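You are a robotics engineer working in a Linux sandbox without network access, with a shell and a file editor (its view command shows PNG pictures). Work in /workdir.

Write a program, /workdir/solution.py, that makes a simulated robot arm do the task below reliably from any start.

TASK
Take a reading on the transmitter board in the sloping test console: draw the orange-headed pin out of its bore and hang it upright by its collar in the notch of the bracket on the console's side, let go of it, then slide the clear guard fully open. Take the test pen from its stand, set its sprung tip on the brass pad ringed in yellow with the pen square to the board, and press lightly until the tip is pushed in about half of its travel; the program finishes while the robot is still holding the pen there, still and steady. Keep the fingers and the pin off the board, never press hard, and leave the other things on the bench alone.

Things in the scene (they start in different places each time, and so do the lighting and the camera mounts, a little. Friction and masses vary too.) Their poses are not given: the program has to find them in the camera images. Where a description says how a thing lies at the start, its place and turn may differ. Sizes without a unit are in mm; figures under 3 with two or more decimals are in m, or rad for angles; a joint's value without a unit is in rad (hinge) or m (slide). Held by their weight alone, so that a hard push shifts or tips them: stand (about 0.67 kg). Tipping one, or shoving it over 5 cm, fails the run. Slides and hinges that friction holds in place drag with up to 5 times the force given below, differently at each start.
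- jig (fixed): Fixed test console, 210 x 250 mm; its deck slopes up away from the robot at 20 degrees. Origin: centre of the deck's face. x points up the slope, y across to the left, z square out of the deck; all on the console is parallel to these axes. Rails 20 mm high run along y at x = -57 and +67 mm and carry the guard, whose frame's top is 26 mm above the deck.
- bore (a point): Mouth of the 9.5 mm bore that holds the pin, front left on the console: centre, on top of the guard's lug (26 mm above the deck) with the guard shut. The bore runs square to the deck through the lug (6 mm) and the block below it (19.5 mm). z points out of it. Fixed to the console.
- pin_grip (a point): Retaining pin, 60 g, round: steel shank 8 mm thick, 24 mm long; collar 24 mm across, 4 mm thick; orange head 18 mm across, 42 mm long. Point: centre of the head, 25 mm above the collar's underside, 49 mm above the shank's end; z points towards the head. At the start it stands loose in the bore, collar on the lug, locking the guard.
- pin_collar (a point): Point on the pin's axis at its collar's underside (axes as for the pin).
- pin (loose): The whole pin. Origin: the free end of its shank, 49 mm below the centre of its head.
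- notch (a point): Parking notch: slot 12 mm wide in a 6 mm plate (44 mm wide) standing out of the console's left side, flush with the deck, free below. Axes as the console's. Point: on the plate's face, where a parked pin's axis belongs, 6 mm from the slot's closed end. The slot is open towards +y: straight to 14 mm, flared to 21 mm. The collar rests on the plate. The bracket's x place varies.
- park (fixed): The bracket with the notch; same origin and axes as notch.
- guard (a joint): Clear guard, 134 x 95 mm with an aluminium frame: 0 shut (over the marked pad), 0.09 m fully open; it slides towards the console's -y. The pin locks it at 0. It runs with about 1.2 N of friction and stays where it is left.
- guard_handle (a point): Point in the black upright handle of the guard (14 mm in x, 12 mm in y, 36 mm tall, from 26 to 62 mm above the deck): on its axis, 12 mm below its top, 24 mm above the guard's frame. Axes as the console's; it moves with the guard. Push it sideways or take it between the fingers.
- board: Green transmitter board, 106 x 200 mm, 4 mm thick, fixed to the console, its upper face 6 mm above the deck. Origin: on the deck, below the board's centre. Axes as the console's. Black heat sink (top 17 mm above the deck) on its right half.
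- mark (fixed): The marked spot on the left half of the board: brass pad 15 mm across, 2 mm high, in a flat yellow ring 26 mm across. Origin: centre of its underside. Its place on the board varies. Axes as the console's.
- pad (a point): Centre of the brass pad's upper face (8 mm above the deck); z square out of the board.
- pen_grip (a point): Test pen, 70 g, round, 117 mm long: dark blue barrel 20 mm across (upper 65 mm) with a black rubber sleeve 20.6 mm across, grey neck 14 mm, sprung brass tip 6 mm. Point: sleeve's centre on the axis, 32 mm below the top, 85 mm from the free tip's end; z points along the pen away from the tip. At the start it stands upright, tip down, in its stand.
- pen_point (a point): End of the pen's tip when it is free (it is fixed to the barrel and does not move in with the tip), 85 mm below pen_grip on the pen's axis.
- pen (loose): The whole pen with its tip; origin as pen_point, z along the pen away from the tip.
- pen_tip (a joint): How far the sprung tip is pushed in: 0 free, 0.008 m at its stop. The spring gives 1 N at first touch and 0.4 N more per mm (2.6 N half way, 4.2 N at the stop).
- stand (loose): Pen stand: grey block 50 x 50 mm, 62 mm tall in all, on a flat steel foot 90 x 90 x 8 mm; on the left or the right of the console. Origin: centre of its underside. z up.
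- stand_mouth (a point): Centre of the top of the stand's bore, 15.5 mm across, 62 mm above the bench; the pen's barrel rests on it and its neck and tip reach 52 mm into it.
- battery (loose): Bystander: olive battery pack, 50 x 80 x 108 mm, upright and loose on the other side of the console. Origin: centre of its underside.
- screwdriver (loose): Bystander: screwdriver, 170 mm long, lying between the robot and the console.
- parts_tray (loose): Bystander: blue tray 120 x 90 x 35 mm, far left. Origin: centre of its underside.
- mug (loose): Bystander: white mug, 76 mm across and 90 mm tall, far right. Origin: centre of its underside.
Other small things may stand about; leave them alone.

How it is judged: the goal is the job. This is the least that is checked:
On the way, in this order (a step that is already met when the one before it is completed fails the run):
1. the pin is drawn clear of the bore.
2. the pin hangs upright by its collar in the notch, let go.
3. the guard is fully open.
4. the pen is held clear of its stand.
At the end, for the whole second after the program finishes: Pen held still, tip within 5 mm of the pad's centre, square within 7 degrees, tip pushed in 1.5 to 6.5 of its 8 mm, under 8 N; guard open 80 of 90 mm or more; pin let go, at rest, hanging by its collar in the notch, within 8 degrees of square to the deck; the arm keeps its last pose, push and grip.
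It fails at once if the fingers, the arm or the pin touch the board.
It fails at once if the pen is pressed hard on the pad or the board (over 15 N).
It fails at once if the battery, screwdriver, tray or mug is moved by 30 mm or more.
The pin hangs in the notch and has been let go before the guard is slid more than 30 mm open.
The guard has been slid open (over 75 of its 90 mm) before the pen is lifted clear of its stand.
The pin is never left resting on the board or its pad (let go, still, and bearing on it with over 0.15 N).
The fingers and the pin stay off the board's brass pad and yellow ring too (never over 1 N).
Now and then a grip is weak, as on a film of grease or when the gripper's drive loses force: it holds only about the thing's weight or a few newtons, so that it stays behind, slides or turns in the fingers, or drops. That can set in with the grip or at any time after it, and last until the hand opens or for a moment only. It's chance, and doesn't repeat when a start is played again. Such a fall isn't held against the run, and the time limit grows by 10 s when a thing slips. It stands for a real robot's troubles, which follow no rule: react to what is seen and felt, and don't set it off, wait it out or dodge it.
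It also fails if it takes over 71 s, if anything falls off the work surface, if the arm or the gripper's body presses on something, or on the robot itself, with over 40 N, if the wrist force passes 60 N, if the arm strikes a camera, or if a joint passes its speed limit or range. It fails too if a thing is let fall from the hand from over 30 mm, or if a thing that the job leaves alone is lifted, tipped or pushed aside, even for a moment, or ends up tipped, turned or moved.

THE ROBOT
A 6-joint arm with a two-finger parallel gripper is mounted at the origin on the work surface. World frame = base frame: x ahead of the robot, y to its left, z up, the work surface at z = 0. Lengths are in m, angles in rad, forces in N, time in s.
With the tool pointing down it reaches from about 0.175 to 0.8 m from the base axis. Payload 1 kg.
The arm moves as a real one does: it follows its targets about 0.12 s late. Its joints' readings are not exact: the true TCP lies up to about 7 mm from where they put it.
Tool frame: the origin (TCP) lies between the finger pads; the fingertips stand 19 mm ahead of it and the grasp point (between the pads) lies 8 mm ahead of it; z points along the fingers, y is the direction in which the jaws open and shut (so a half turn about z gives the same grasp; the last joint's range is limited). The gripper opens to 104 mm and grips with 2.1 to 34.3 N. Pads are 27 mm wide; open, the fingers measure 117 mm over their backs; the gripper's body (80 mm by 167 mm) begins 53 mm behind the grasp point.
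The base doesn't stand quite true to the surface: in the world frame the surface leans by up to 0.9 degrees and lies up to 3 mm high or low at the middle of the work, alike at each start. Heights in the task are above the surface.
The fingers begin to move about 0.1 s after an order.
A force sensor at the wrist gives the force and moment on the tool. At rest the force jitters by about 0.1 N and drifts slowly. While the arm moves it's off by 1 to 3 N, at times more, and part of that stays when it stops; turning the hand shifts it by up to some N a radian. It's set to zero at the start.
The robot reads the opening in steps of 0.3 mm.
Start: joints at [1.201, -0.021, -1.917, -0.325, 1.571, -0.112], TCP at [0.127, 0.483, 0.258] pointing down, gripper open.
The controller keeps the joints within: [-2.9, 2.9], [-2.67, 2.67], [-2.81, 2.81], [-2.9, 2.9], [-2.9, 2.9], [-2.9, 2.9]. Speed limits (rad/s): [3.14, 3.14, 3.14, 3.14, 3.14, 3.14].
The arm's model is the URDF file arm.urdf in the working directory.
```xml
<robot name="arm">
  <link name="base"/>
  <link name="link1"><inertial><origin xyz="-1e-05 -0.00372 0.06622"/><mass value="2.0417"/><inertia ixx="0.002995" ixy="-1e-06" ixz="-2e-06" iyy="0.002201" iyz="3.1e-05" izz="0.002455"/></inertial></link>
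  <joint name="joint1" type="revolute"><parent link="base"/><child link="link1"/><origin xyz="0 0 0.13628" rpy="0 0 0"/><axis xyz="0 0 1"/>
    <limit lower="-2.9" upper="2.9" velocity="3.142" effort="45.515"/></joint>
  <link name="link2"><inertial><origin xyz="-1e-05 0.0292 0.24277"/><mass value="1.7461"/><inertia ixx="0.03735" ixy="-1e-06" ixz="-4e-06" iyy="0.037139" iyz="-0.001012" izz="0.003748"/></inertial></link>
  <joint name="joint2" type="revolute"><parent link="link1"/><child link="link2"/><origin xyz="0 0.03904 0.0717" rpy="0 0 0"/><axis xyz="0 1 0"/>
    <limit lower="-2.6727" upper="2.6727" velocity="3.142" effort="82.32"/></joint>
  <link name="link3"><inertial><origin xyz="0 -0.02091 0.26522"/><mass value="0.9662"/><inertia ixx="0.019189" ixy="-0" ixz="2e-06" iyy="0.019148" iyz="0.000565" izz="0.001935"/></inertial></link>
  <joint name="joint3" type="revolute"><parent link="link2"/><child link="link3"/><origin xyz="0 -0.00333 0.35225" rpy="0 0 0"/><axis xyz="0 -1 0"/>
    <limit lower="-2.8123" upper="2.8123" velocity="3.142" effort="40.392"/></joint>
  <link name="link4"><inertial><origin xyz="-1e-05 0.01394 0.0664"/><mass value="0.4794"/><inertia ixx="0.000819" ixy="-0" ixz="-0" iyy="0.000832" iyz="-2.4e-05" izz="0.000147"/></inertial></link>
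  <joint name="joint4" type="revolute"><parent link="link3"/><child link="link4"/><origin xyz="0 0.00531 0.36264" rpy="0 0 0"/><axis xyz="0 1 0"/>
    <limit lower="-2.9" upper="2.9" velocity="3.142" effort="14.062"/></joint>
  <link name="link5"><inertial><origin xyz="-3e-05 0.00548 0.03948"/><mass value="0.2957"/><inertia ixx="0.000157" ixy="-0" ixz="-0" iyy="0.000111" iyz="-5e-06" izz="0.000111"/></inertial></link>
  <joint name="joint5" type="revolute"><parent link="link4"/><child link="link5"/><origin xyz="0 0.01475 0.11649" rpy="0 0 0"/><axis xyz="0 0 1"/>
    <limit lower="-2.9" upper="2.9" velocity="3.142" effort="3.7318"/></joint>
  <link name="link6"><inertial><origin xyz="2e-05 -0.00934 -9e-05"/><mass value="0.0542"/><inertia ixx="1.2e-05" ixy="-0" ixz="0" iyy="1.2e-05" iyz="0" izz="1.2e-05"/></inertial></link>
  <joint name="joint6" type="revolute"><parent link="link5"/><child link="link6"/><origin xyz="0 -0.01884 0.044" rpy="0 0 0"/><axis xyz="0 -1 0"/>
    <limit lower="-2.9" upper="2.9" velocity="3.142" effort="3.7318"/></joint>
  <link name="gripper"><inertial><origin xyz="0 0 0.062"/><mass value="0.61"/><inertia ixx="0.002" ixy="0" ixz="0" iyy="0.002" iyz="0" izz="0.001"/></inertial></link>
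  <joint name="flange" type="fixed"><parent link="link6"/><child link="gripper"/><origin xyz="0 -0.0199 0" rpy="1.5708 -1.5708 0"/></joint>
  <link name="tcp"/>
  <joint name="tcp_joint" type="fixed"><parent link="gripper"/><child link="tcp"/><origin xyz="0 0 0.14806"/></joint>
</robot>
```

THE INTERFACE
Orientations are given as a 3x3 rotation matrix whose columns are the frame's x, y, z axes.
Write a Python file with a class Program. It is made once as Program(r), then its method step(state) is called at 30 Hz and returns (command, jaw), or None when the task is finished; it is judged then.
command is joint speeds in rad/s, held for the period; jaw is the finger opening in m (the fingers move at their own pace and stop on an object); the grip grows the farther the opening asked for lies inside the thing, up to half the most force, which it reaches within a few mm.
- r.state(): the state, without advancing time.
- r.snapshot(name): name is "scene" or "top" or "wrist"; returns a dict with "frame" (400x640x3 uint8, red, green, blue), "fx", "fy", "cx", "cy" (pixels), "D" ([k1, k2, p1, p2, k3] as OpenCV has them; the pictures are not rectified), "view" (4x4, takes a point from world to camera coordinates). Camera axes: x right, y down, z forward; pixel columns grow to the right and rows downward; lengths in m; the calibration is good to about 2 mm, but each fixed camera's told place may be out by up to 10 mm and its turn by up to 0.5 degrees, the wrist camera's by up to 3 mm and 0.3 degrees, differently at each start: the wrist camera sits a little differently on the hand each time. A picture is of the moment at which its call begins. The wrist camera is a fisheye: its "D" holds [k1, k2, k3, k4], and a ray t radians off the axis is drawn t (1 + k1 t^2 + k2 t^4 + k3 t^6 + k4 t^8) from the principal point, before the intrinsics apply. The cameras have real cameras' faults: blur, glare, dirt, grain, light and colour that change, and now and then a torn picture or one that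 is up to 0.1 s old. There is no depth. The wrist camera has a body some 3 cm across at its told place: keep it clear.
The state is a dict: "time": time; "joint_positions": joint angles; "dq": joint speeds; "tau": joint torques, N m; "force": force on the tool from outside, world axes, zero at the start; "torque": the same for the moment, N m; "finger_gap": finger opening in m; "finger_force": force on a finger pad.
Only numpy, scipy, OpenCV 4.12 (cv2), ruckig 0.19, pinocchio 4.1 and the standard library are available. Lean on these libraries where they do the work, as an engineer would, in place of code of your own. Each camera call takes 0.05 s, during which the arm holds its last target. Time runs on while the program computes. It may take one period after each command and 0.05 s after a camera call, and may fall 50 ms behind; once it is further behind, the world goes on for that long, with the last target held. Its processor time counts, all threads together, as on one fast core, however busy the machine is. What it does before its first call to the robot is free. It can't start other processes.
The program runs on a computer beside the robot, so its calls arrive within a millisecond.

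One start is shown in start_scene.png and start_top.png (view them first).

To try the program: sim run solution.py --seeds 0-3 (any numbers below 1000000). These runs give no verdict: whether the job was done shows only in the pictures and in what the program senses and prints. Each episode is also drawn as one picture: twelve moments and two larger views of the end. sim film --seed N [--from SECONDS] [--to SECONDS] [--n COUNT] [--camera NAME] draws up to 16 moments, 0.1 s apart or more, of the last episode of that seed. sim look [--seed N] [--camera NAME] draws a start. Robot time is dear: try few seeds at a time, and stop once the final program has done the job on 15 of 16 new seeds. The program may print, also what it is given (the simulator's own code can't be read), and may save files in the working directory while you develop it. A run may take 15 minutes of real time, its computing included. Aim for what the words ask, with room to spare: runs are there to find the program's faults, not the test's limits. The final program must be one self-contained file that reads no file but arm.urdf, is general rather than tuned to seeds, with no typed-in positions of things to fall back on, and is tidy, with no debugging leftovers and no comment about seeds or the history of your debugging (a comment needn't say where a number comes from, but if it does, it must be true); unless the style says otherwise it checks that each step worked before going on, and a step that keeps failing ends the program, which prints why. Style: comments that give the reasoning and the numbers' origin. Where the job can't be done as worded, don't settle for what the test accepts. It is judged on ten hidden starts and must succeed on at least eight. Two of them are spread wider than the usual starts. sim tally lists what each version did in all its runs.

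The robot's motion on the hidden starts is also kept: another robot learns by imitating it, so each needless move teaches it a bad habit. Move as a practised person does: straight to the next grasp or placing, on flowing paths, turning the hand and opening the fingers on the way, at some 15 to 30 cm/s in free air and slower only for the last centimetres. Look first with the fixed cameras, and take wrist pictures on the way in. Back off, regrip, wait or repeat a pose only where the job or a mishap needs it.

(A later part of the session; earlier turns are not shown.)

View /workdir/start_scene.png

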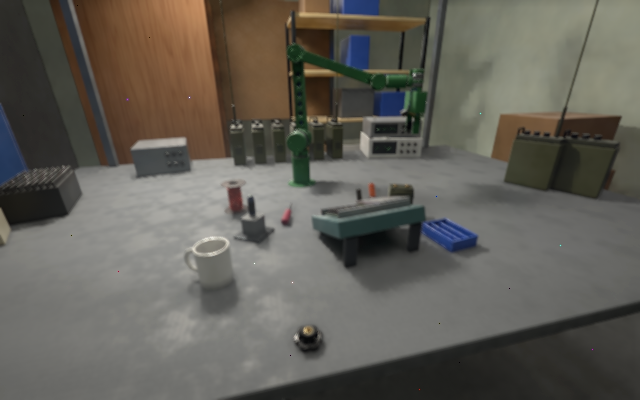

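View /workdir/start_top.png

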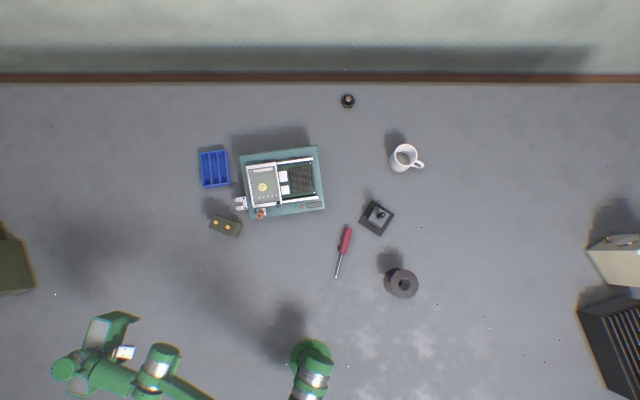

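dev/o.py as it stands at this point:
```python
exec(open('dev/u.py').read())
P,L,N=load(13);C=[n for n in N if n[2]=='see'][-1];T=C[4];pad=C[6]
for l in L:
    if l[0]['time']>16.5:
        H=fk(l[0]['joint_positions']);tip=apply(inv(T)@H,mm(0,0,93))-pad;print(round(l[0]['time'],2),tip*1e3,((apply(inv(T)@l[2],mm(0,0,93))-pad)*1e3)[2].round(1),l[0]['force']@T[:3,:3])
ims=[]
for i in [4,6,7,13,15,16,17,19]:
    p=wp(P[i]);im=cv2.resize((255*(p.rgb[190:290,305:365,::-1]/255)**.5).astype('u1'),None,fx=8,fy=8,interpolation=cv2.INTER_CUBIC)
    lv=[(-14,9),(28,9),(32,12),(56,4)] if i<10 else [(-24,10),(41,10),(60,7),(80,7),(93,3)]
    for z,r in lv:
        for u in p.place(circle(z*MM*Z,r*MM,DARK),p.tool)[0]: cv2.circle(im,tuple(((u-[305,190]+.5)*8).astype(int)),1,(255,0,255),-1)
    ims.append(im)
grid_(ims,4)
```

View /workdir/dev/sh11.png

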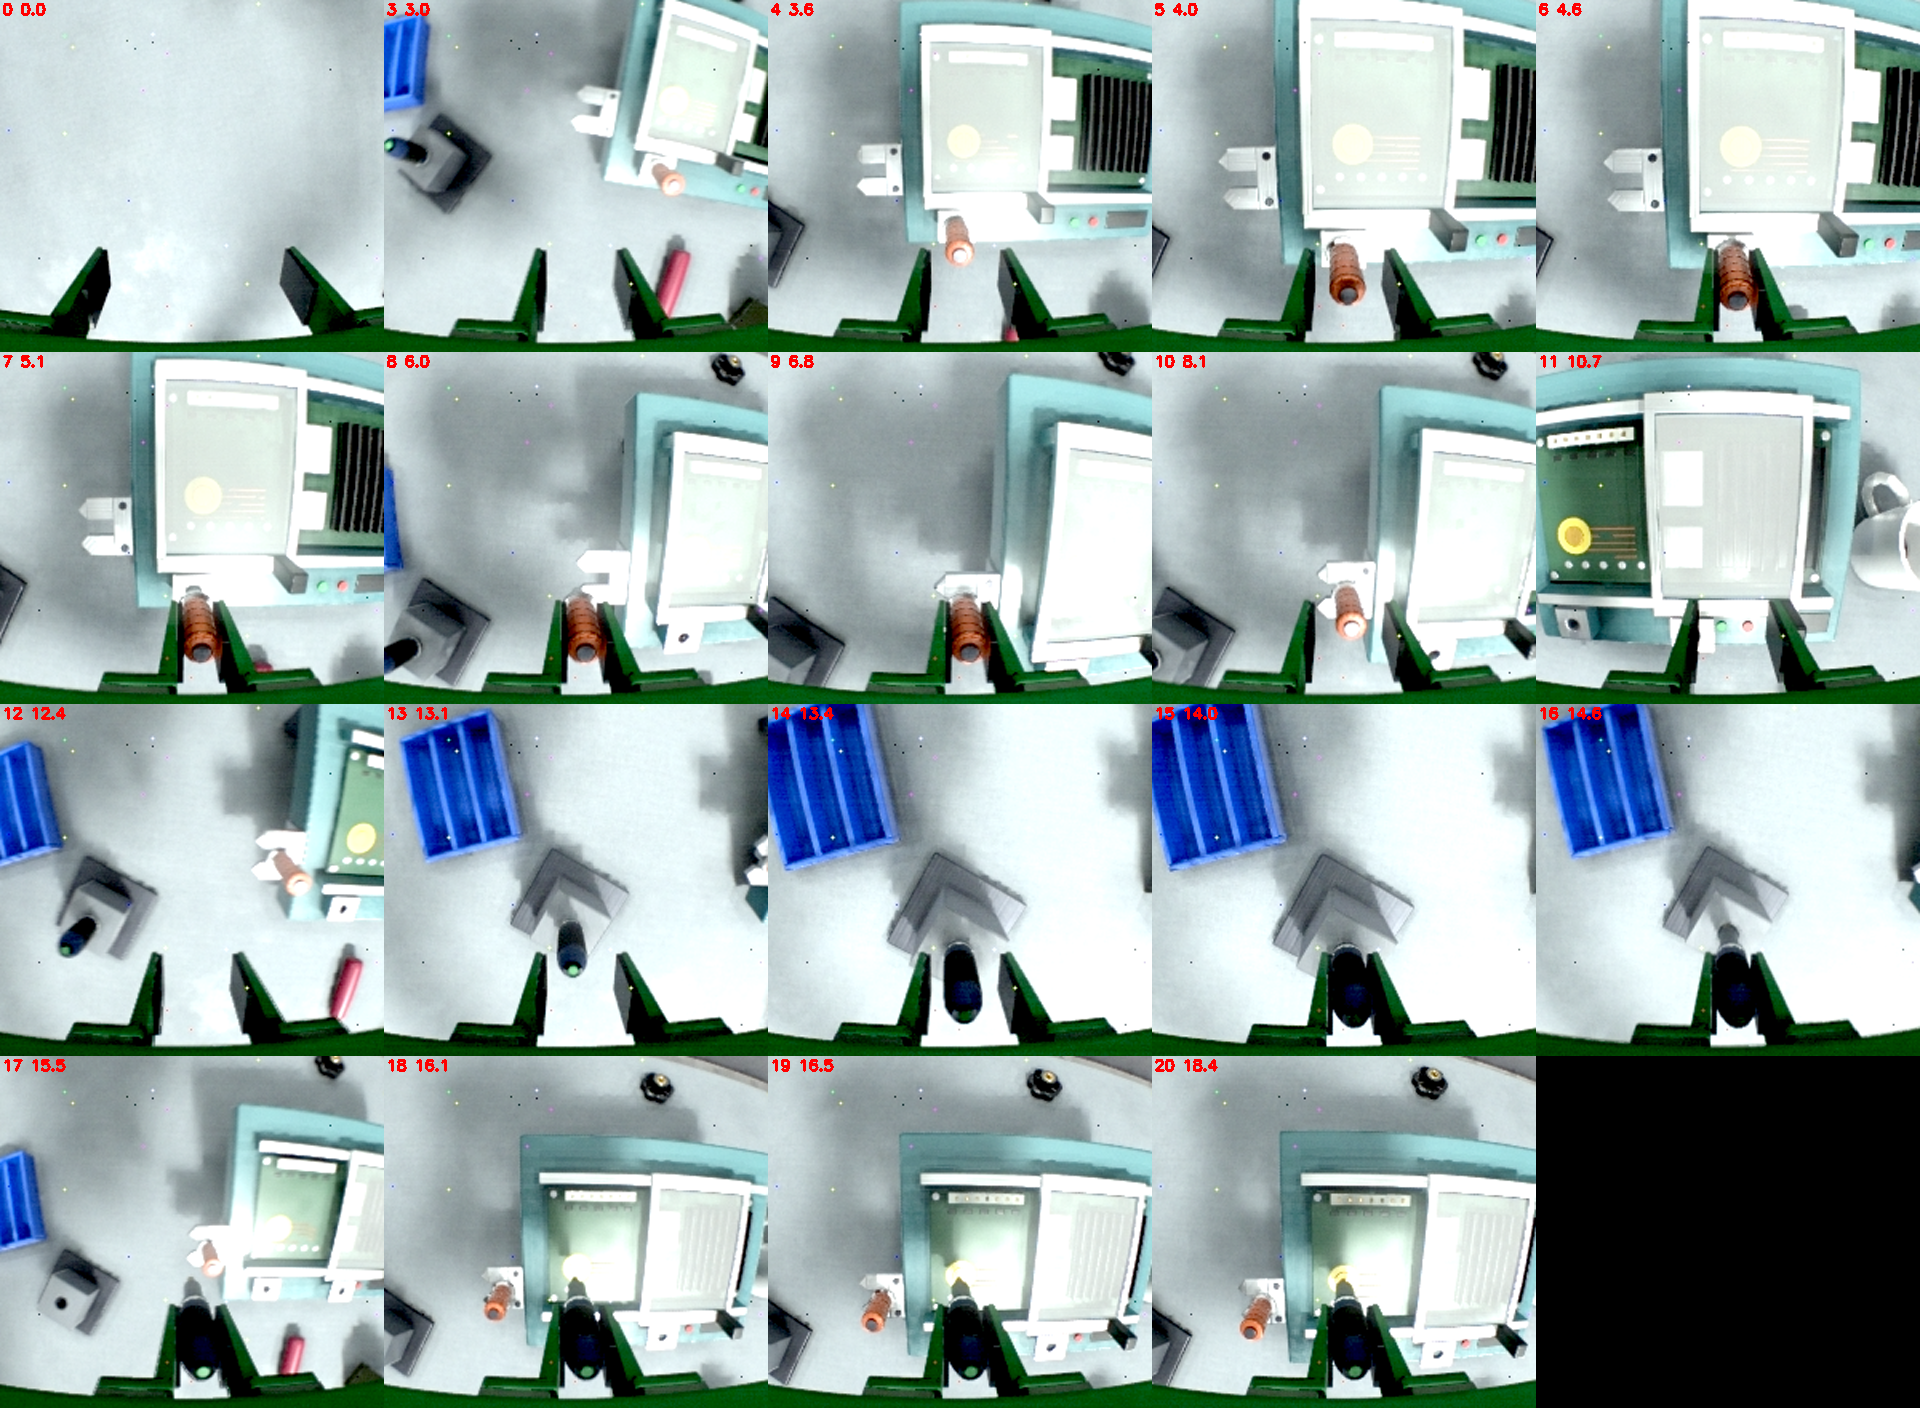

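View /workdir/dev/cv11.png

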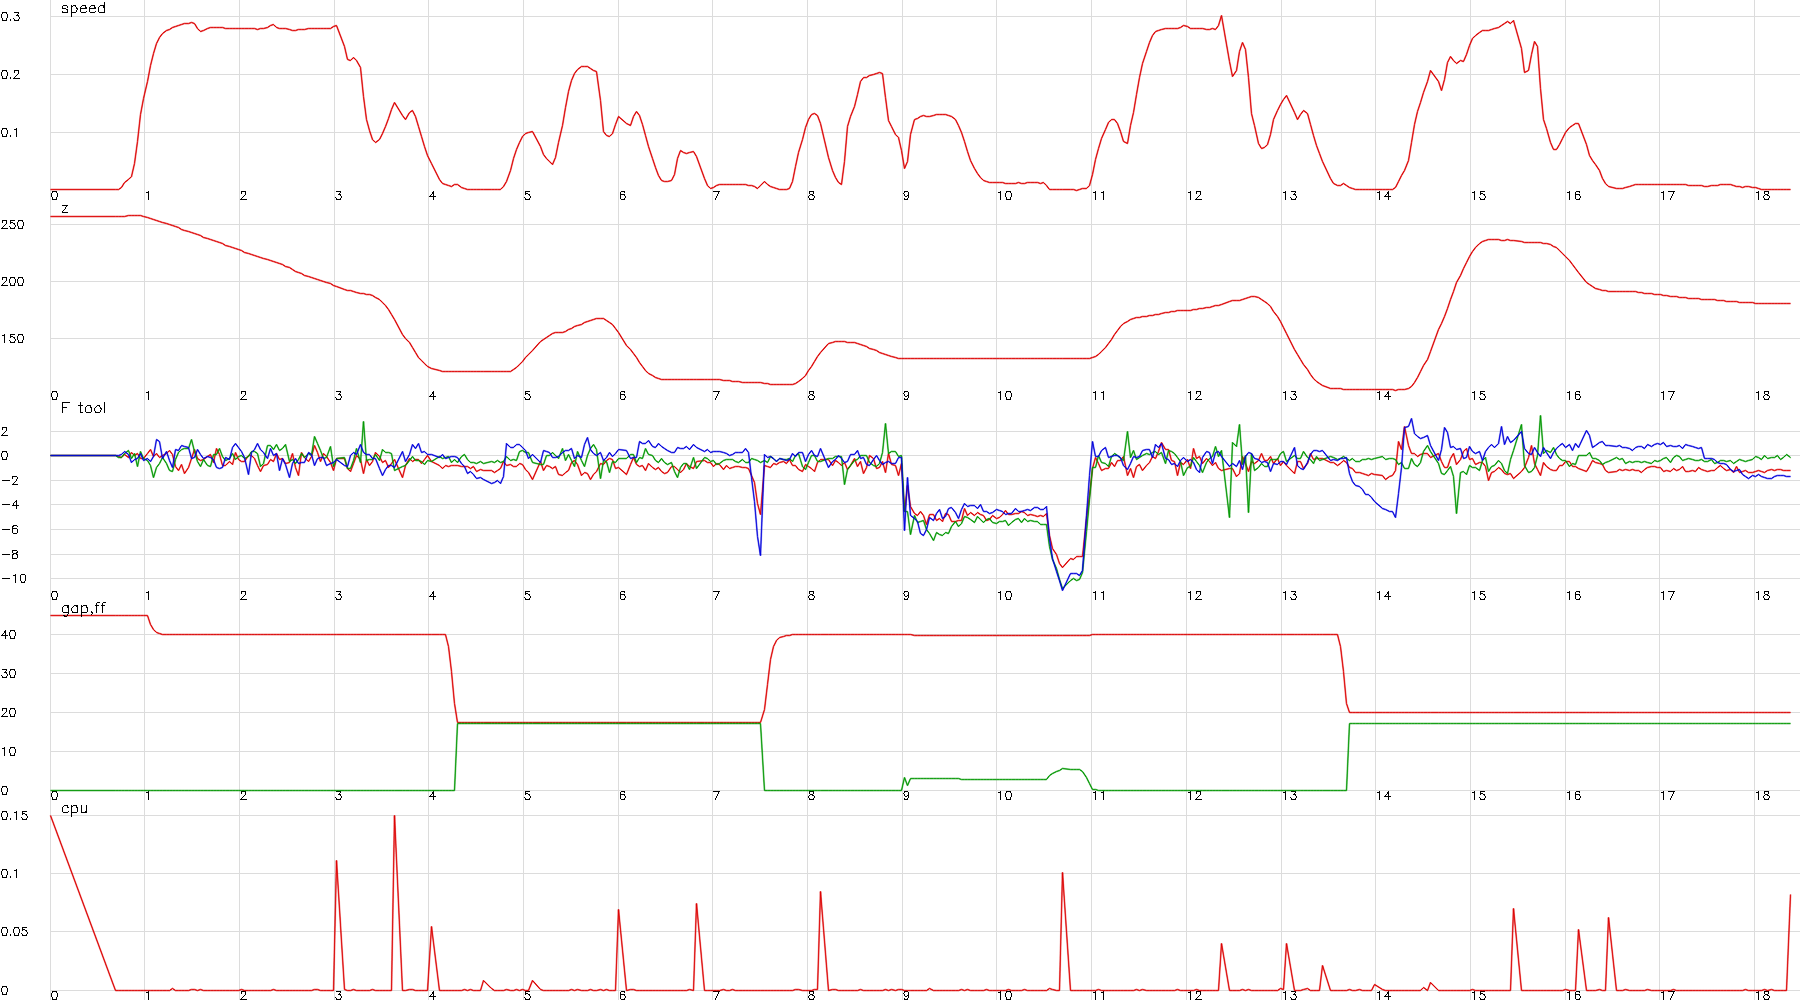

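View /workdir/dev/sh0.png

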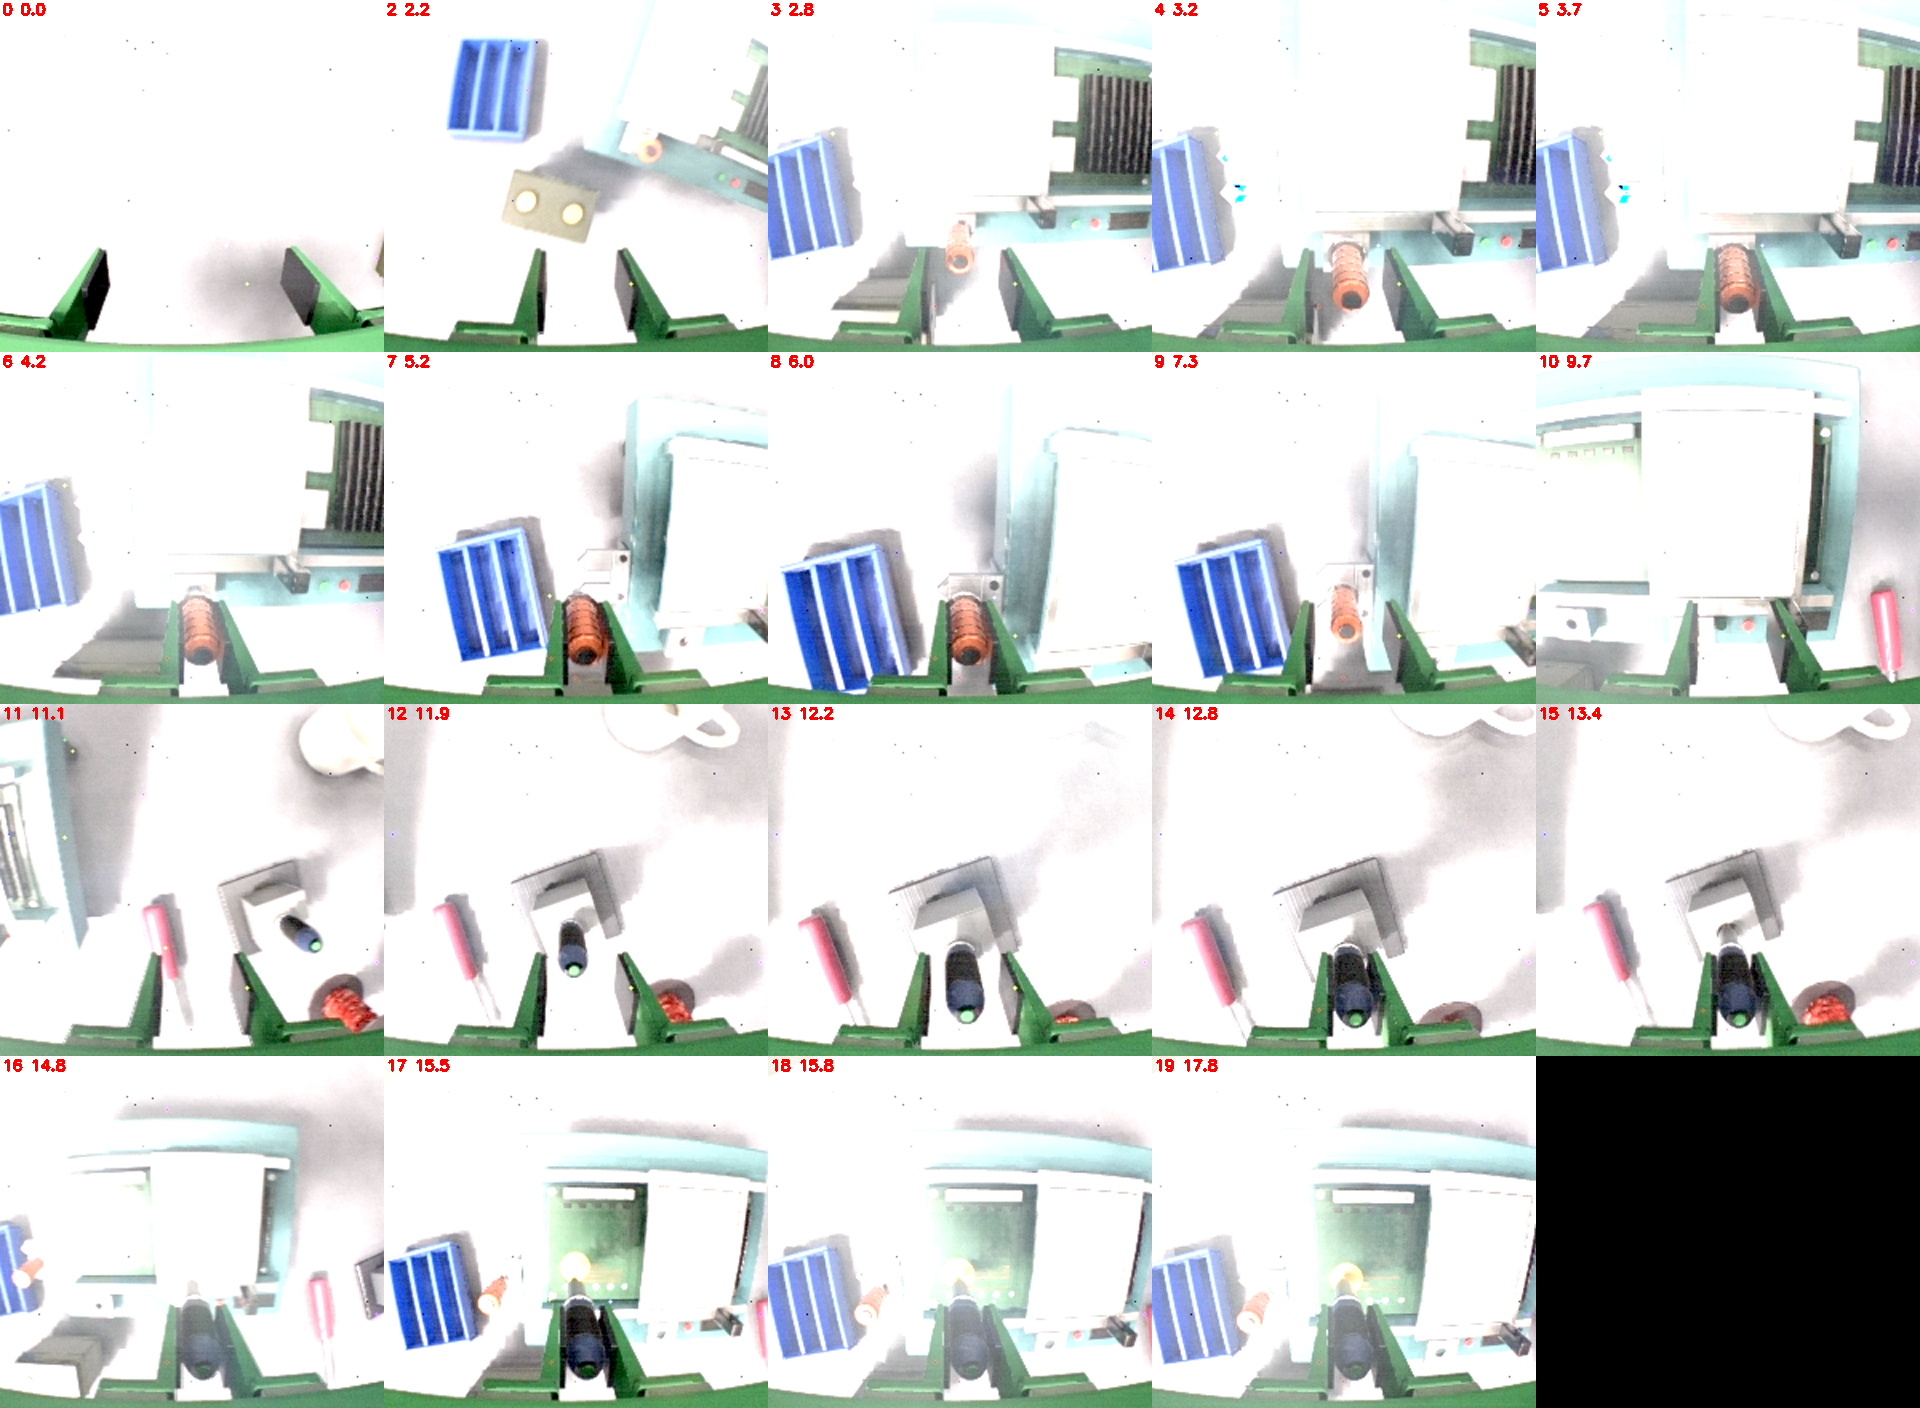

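```bash
cd /workdir; cat > dev/o.py <<'E'
exec(open('dev/u.py').read())
A=np.linspace(-1.1,1.1,9)
def arc(z,r,look,far=False,w=1): return circle(z*MM*Z,r*MM,look,A*w+np.pi*far)
pinparts={'foot':arc(4,9,ORANGE),'collar':arc(2,12,EITHER,w=.8),'cap':arc(46,5.3,TEAL),'top':arc(44,9,DARK,1,.8)}
penparts={'ring':arc(56,10,DARK),'top':arc(114,8,DARK,1,.8),'lamp':circle(117*MM*Z,3*MM,TEAL,np.arange(8)*np.pi/4),'tip':arc(3,3,EITHER),'neck':arc(22,6,EITHER)}
ims=[]
for s,k,touch in [(13,0,2.7),(0,0,.2),(6,0,2.7),(11,1,1.5),(14,0,1.8)]:
    P,L,N=load(s);C=[n for n in N if n[2]=='see'][2][4]
    g=inv(wp(P[5+k]).tool)@C@frame(BORE);g=frame(g[:3,3]*[1,0,1],DOWN);print(s,g[:3,3]*1e3)
    for idx,parts,H in [((6,7,8),pinparts,g),((15,16,17),penparts,frame(mm(0,0,93+touch),DOWN))]:
      for i in idx:
        p=wp(P[i+k]);T=p.tool@H;zs=np.arange(-8,8.1,.25)*MM;out=[]
        for nm,ol in parts.items():
            sc=p.scan(ol,T,zs[:,None]*T[:3,2]);out.append('%s %5.1f %.2f'%(nm,zs[sc.argmax()]*1e3,sc.max()))
        print('  ',i,' | '.join(out))
        if i in(7,16,17):
          im=cv2.resize((255*(p.rgb[195:285,310:360,::-1]/255)**.5).astype('u1'),None,fx=7,fy=7,interpolation=cv2.INTER_CUBIC)
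          for u in p.place(np.vstack(list(parts.values())),T)[0]: cv2.circle(im,tuple(((u-[310,195]+.5)*7).astype(int)),1,(255,0,255),-1)
          ims.append(im)
grid_(ims[0::3]+ims[1::3]+ims[2::3],5)
E
python dev/o.py
```

View /workdir/dev/m.png

```text
13 [-0.68 -0.   32.3 ]
   6 foot  -0.8 0.77 | collar   3.3 0.67 | cap   0.5 0.75 | top   0.0 1.05
   7 foot  -1.0 0.72 | collar   3.0 0.65 | cap   0.8 0.64 | top   0.2 0.97
   8 foot  -1.0 0.72 | collar   3.3 0.65 | cap   0.8 0.66 | top   0.0 1.06
   15 ring   8.0 0.91 | top   2.8 1.05 | lamp   8.0 0.26 | tip   8.0 0.91 | neck  -0.8 1.00
   16 ring   8.0 0.80 | top   2.8 1.02 | lamp   8.0 0.29 | tip   5.2 0.94 | neck  -3.5 0.71
   17 ring   8.0 0.71 | top   2.8 1.04 | lamp   8.0 0.30 | tip   5.5 0.96 | neck  -5.2 0.67
0 [-0.73 -0.   32.26]
   6 foot  -5.2 0.84 | collar   1.0 0.92 | cap   1.8 0.86 | top  -0.8 1.04
   7 foot  -1.5 0.79 | collar   0.2 0.96 | cap   2.5 0.88 | top  -1.0 0.93
   8 foot  -2.5 0.82 | collar   2.5 0.92 | cap   2.0 0.87 | top  -1.0 0.90
   15 ring   5.0 0.89 | top   0.2 0.97 | lamp   1.5 0.87 | tip  -3.5 0.91 | neck  -8.0 0.33
   16 ring   6.5 0.94 | top   0.2 1.02 | lamp   1.5 0.61 | tip   8.0 0.96 | neck  -1.2 0.85
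   17 ring   6.5 0.76 | top   0.0 1.06 | lamp   0.5 0.74 | tip   5.2 1.14 | neck  -4.0 0.99
6 [-0.5  0.  32.3]
   6 foot  -2.8 0.75 | collar  -1.8 0.64 | cap   1.2 0.85 | top  -1.0 0.98
   7 foot  -3.5 0.69 | collar   0.5 0.74 | cap   0.5 0.79 | top  -1.0 0.96
   8 foot  -2.0 0.75 | collar  -2.0 0.71 | cap   0.2 0.87 | top  -1.0 0.98
   15 ring   6.5 0.87 | top   2.0 0.94 | lamp   1.2 0.47 | tip  -1.0 0.45 | neck  -8.0 0.50
   16 ring   7.0 0.90 | top   2.3 0.97 | lamp   1.5 0.42 | tip   5.2 0.72 | neck  -0.2 0.68
   17 ring   7.0 0.88 | top   2.0 1.03 | lamp   1.2 0.52 | tip   4.2 1.12 | neck  -4.5 0.97
11 [-0.51 -0.   32.31]
   6 foot  -3.0 0.71 | collar  -1.2 0.56 | cap  -0.8 0.95 | top  -2.5 0.88
   7 foot  -3.3 0.65 | collar  -4.2 0.50 | cap  -0.8 0.92 | top  -2.5 0.85
   8 foot  -3.3 0.65 | collar  -1.8 0.63 | cap  -0.8 0.92 | top  -2.8 0.87
   15 ring   6.2 0.82 | top   2.3 1.05 | lamp   7.2 0.42 | tip  -2.8 0.70 | neck  -8.0 0.61
   16 ring   7.5 0.86 | top   2.8 0.85 | lamp   2.5 0.80 | tip   3.8 0.99 | neck  -4.5 0.93
   17 ring   7.8 0.75 | top   2.3 1.01 | lamp   2.8 0.87 | tip   4.0 1.13 | neck  -3.8 0.97
14 [-0.62 -0.   32.45]
   6 foot  -0.2 0.85 | collar  -0.8 0.57 | cap   1.5 0.88 | top   0.8 1.00
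   7 foot  -0.2 0.82 | collar  -0.5 0.45 | cap   1.5 0.88 | top   0.8 0.95
   8 foot  -0.2 0.82 | collar  -0.5 0.56 | cap   1.5 0.86 | top   0.8 0.71
   15 ring   8.0 0.77 | top   3.5 1.04 | lamp  -7.8 0.50 | tip  -4.8 0.94 | neck   0.0 0.47
   16 ring   8.0 0.61 | top   3.8 1.00 | lamp   4.2 0.94 | tip   5.8 0.83 | neck  -3.0 0.85
   17 ring   8.0 0.59 | top   3.8 0.96 | lamp   4.2 0.96 | tip   3.3 0.43 | neck  -0.2 0.34
```

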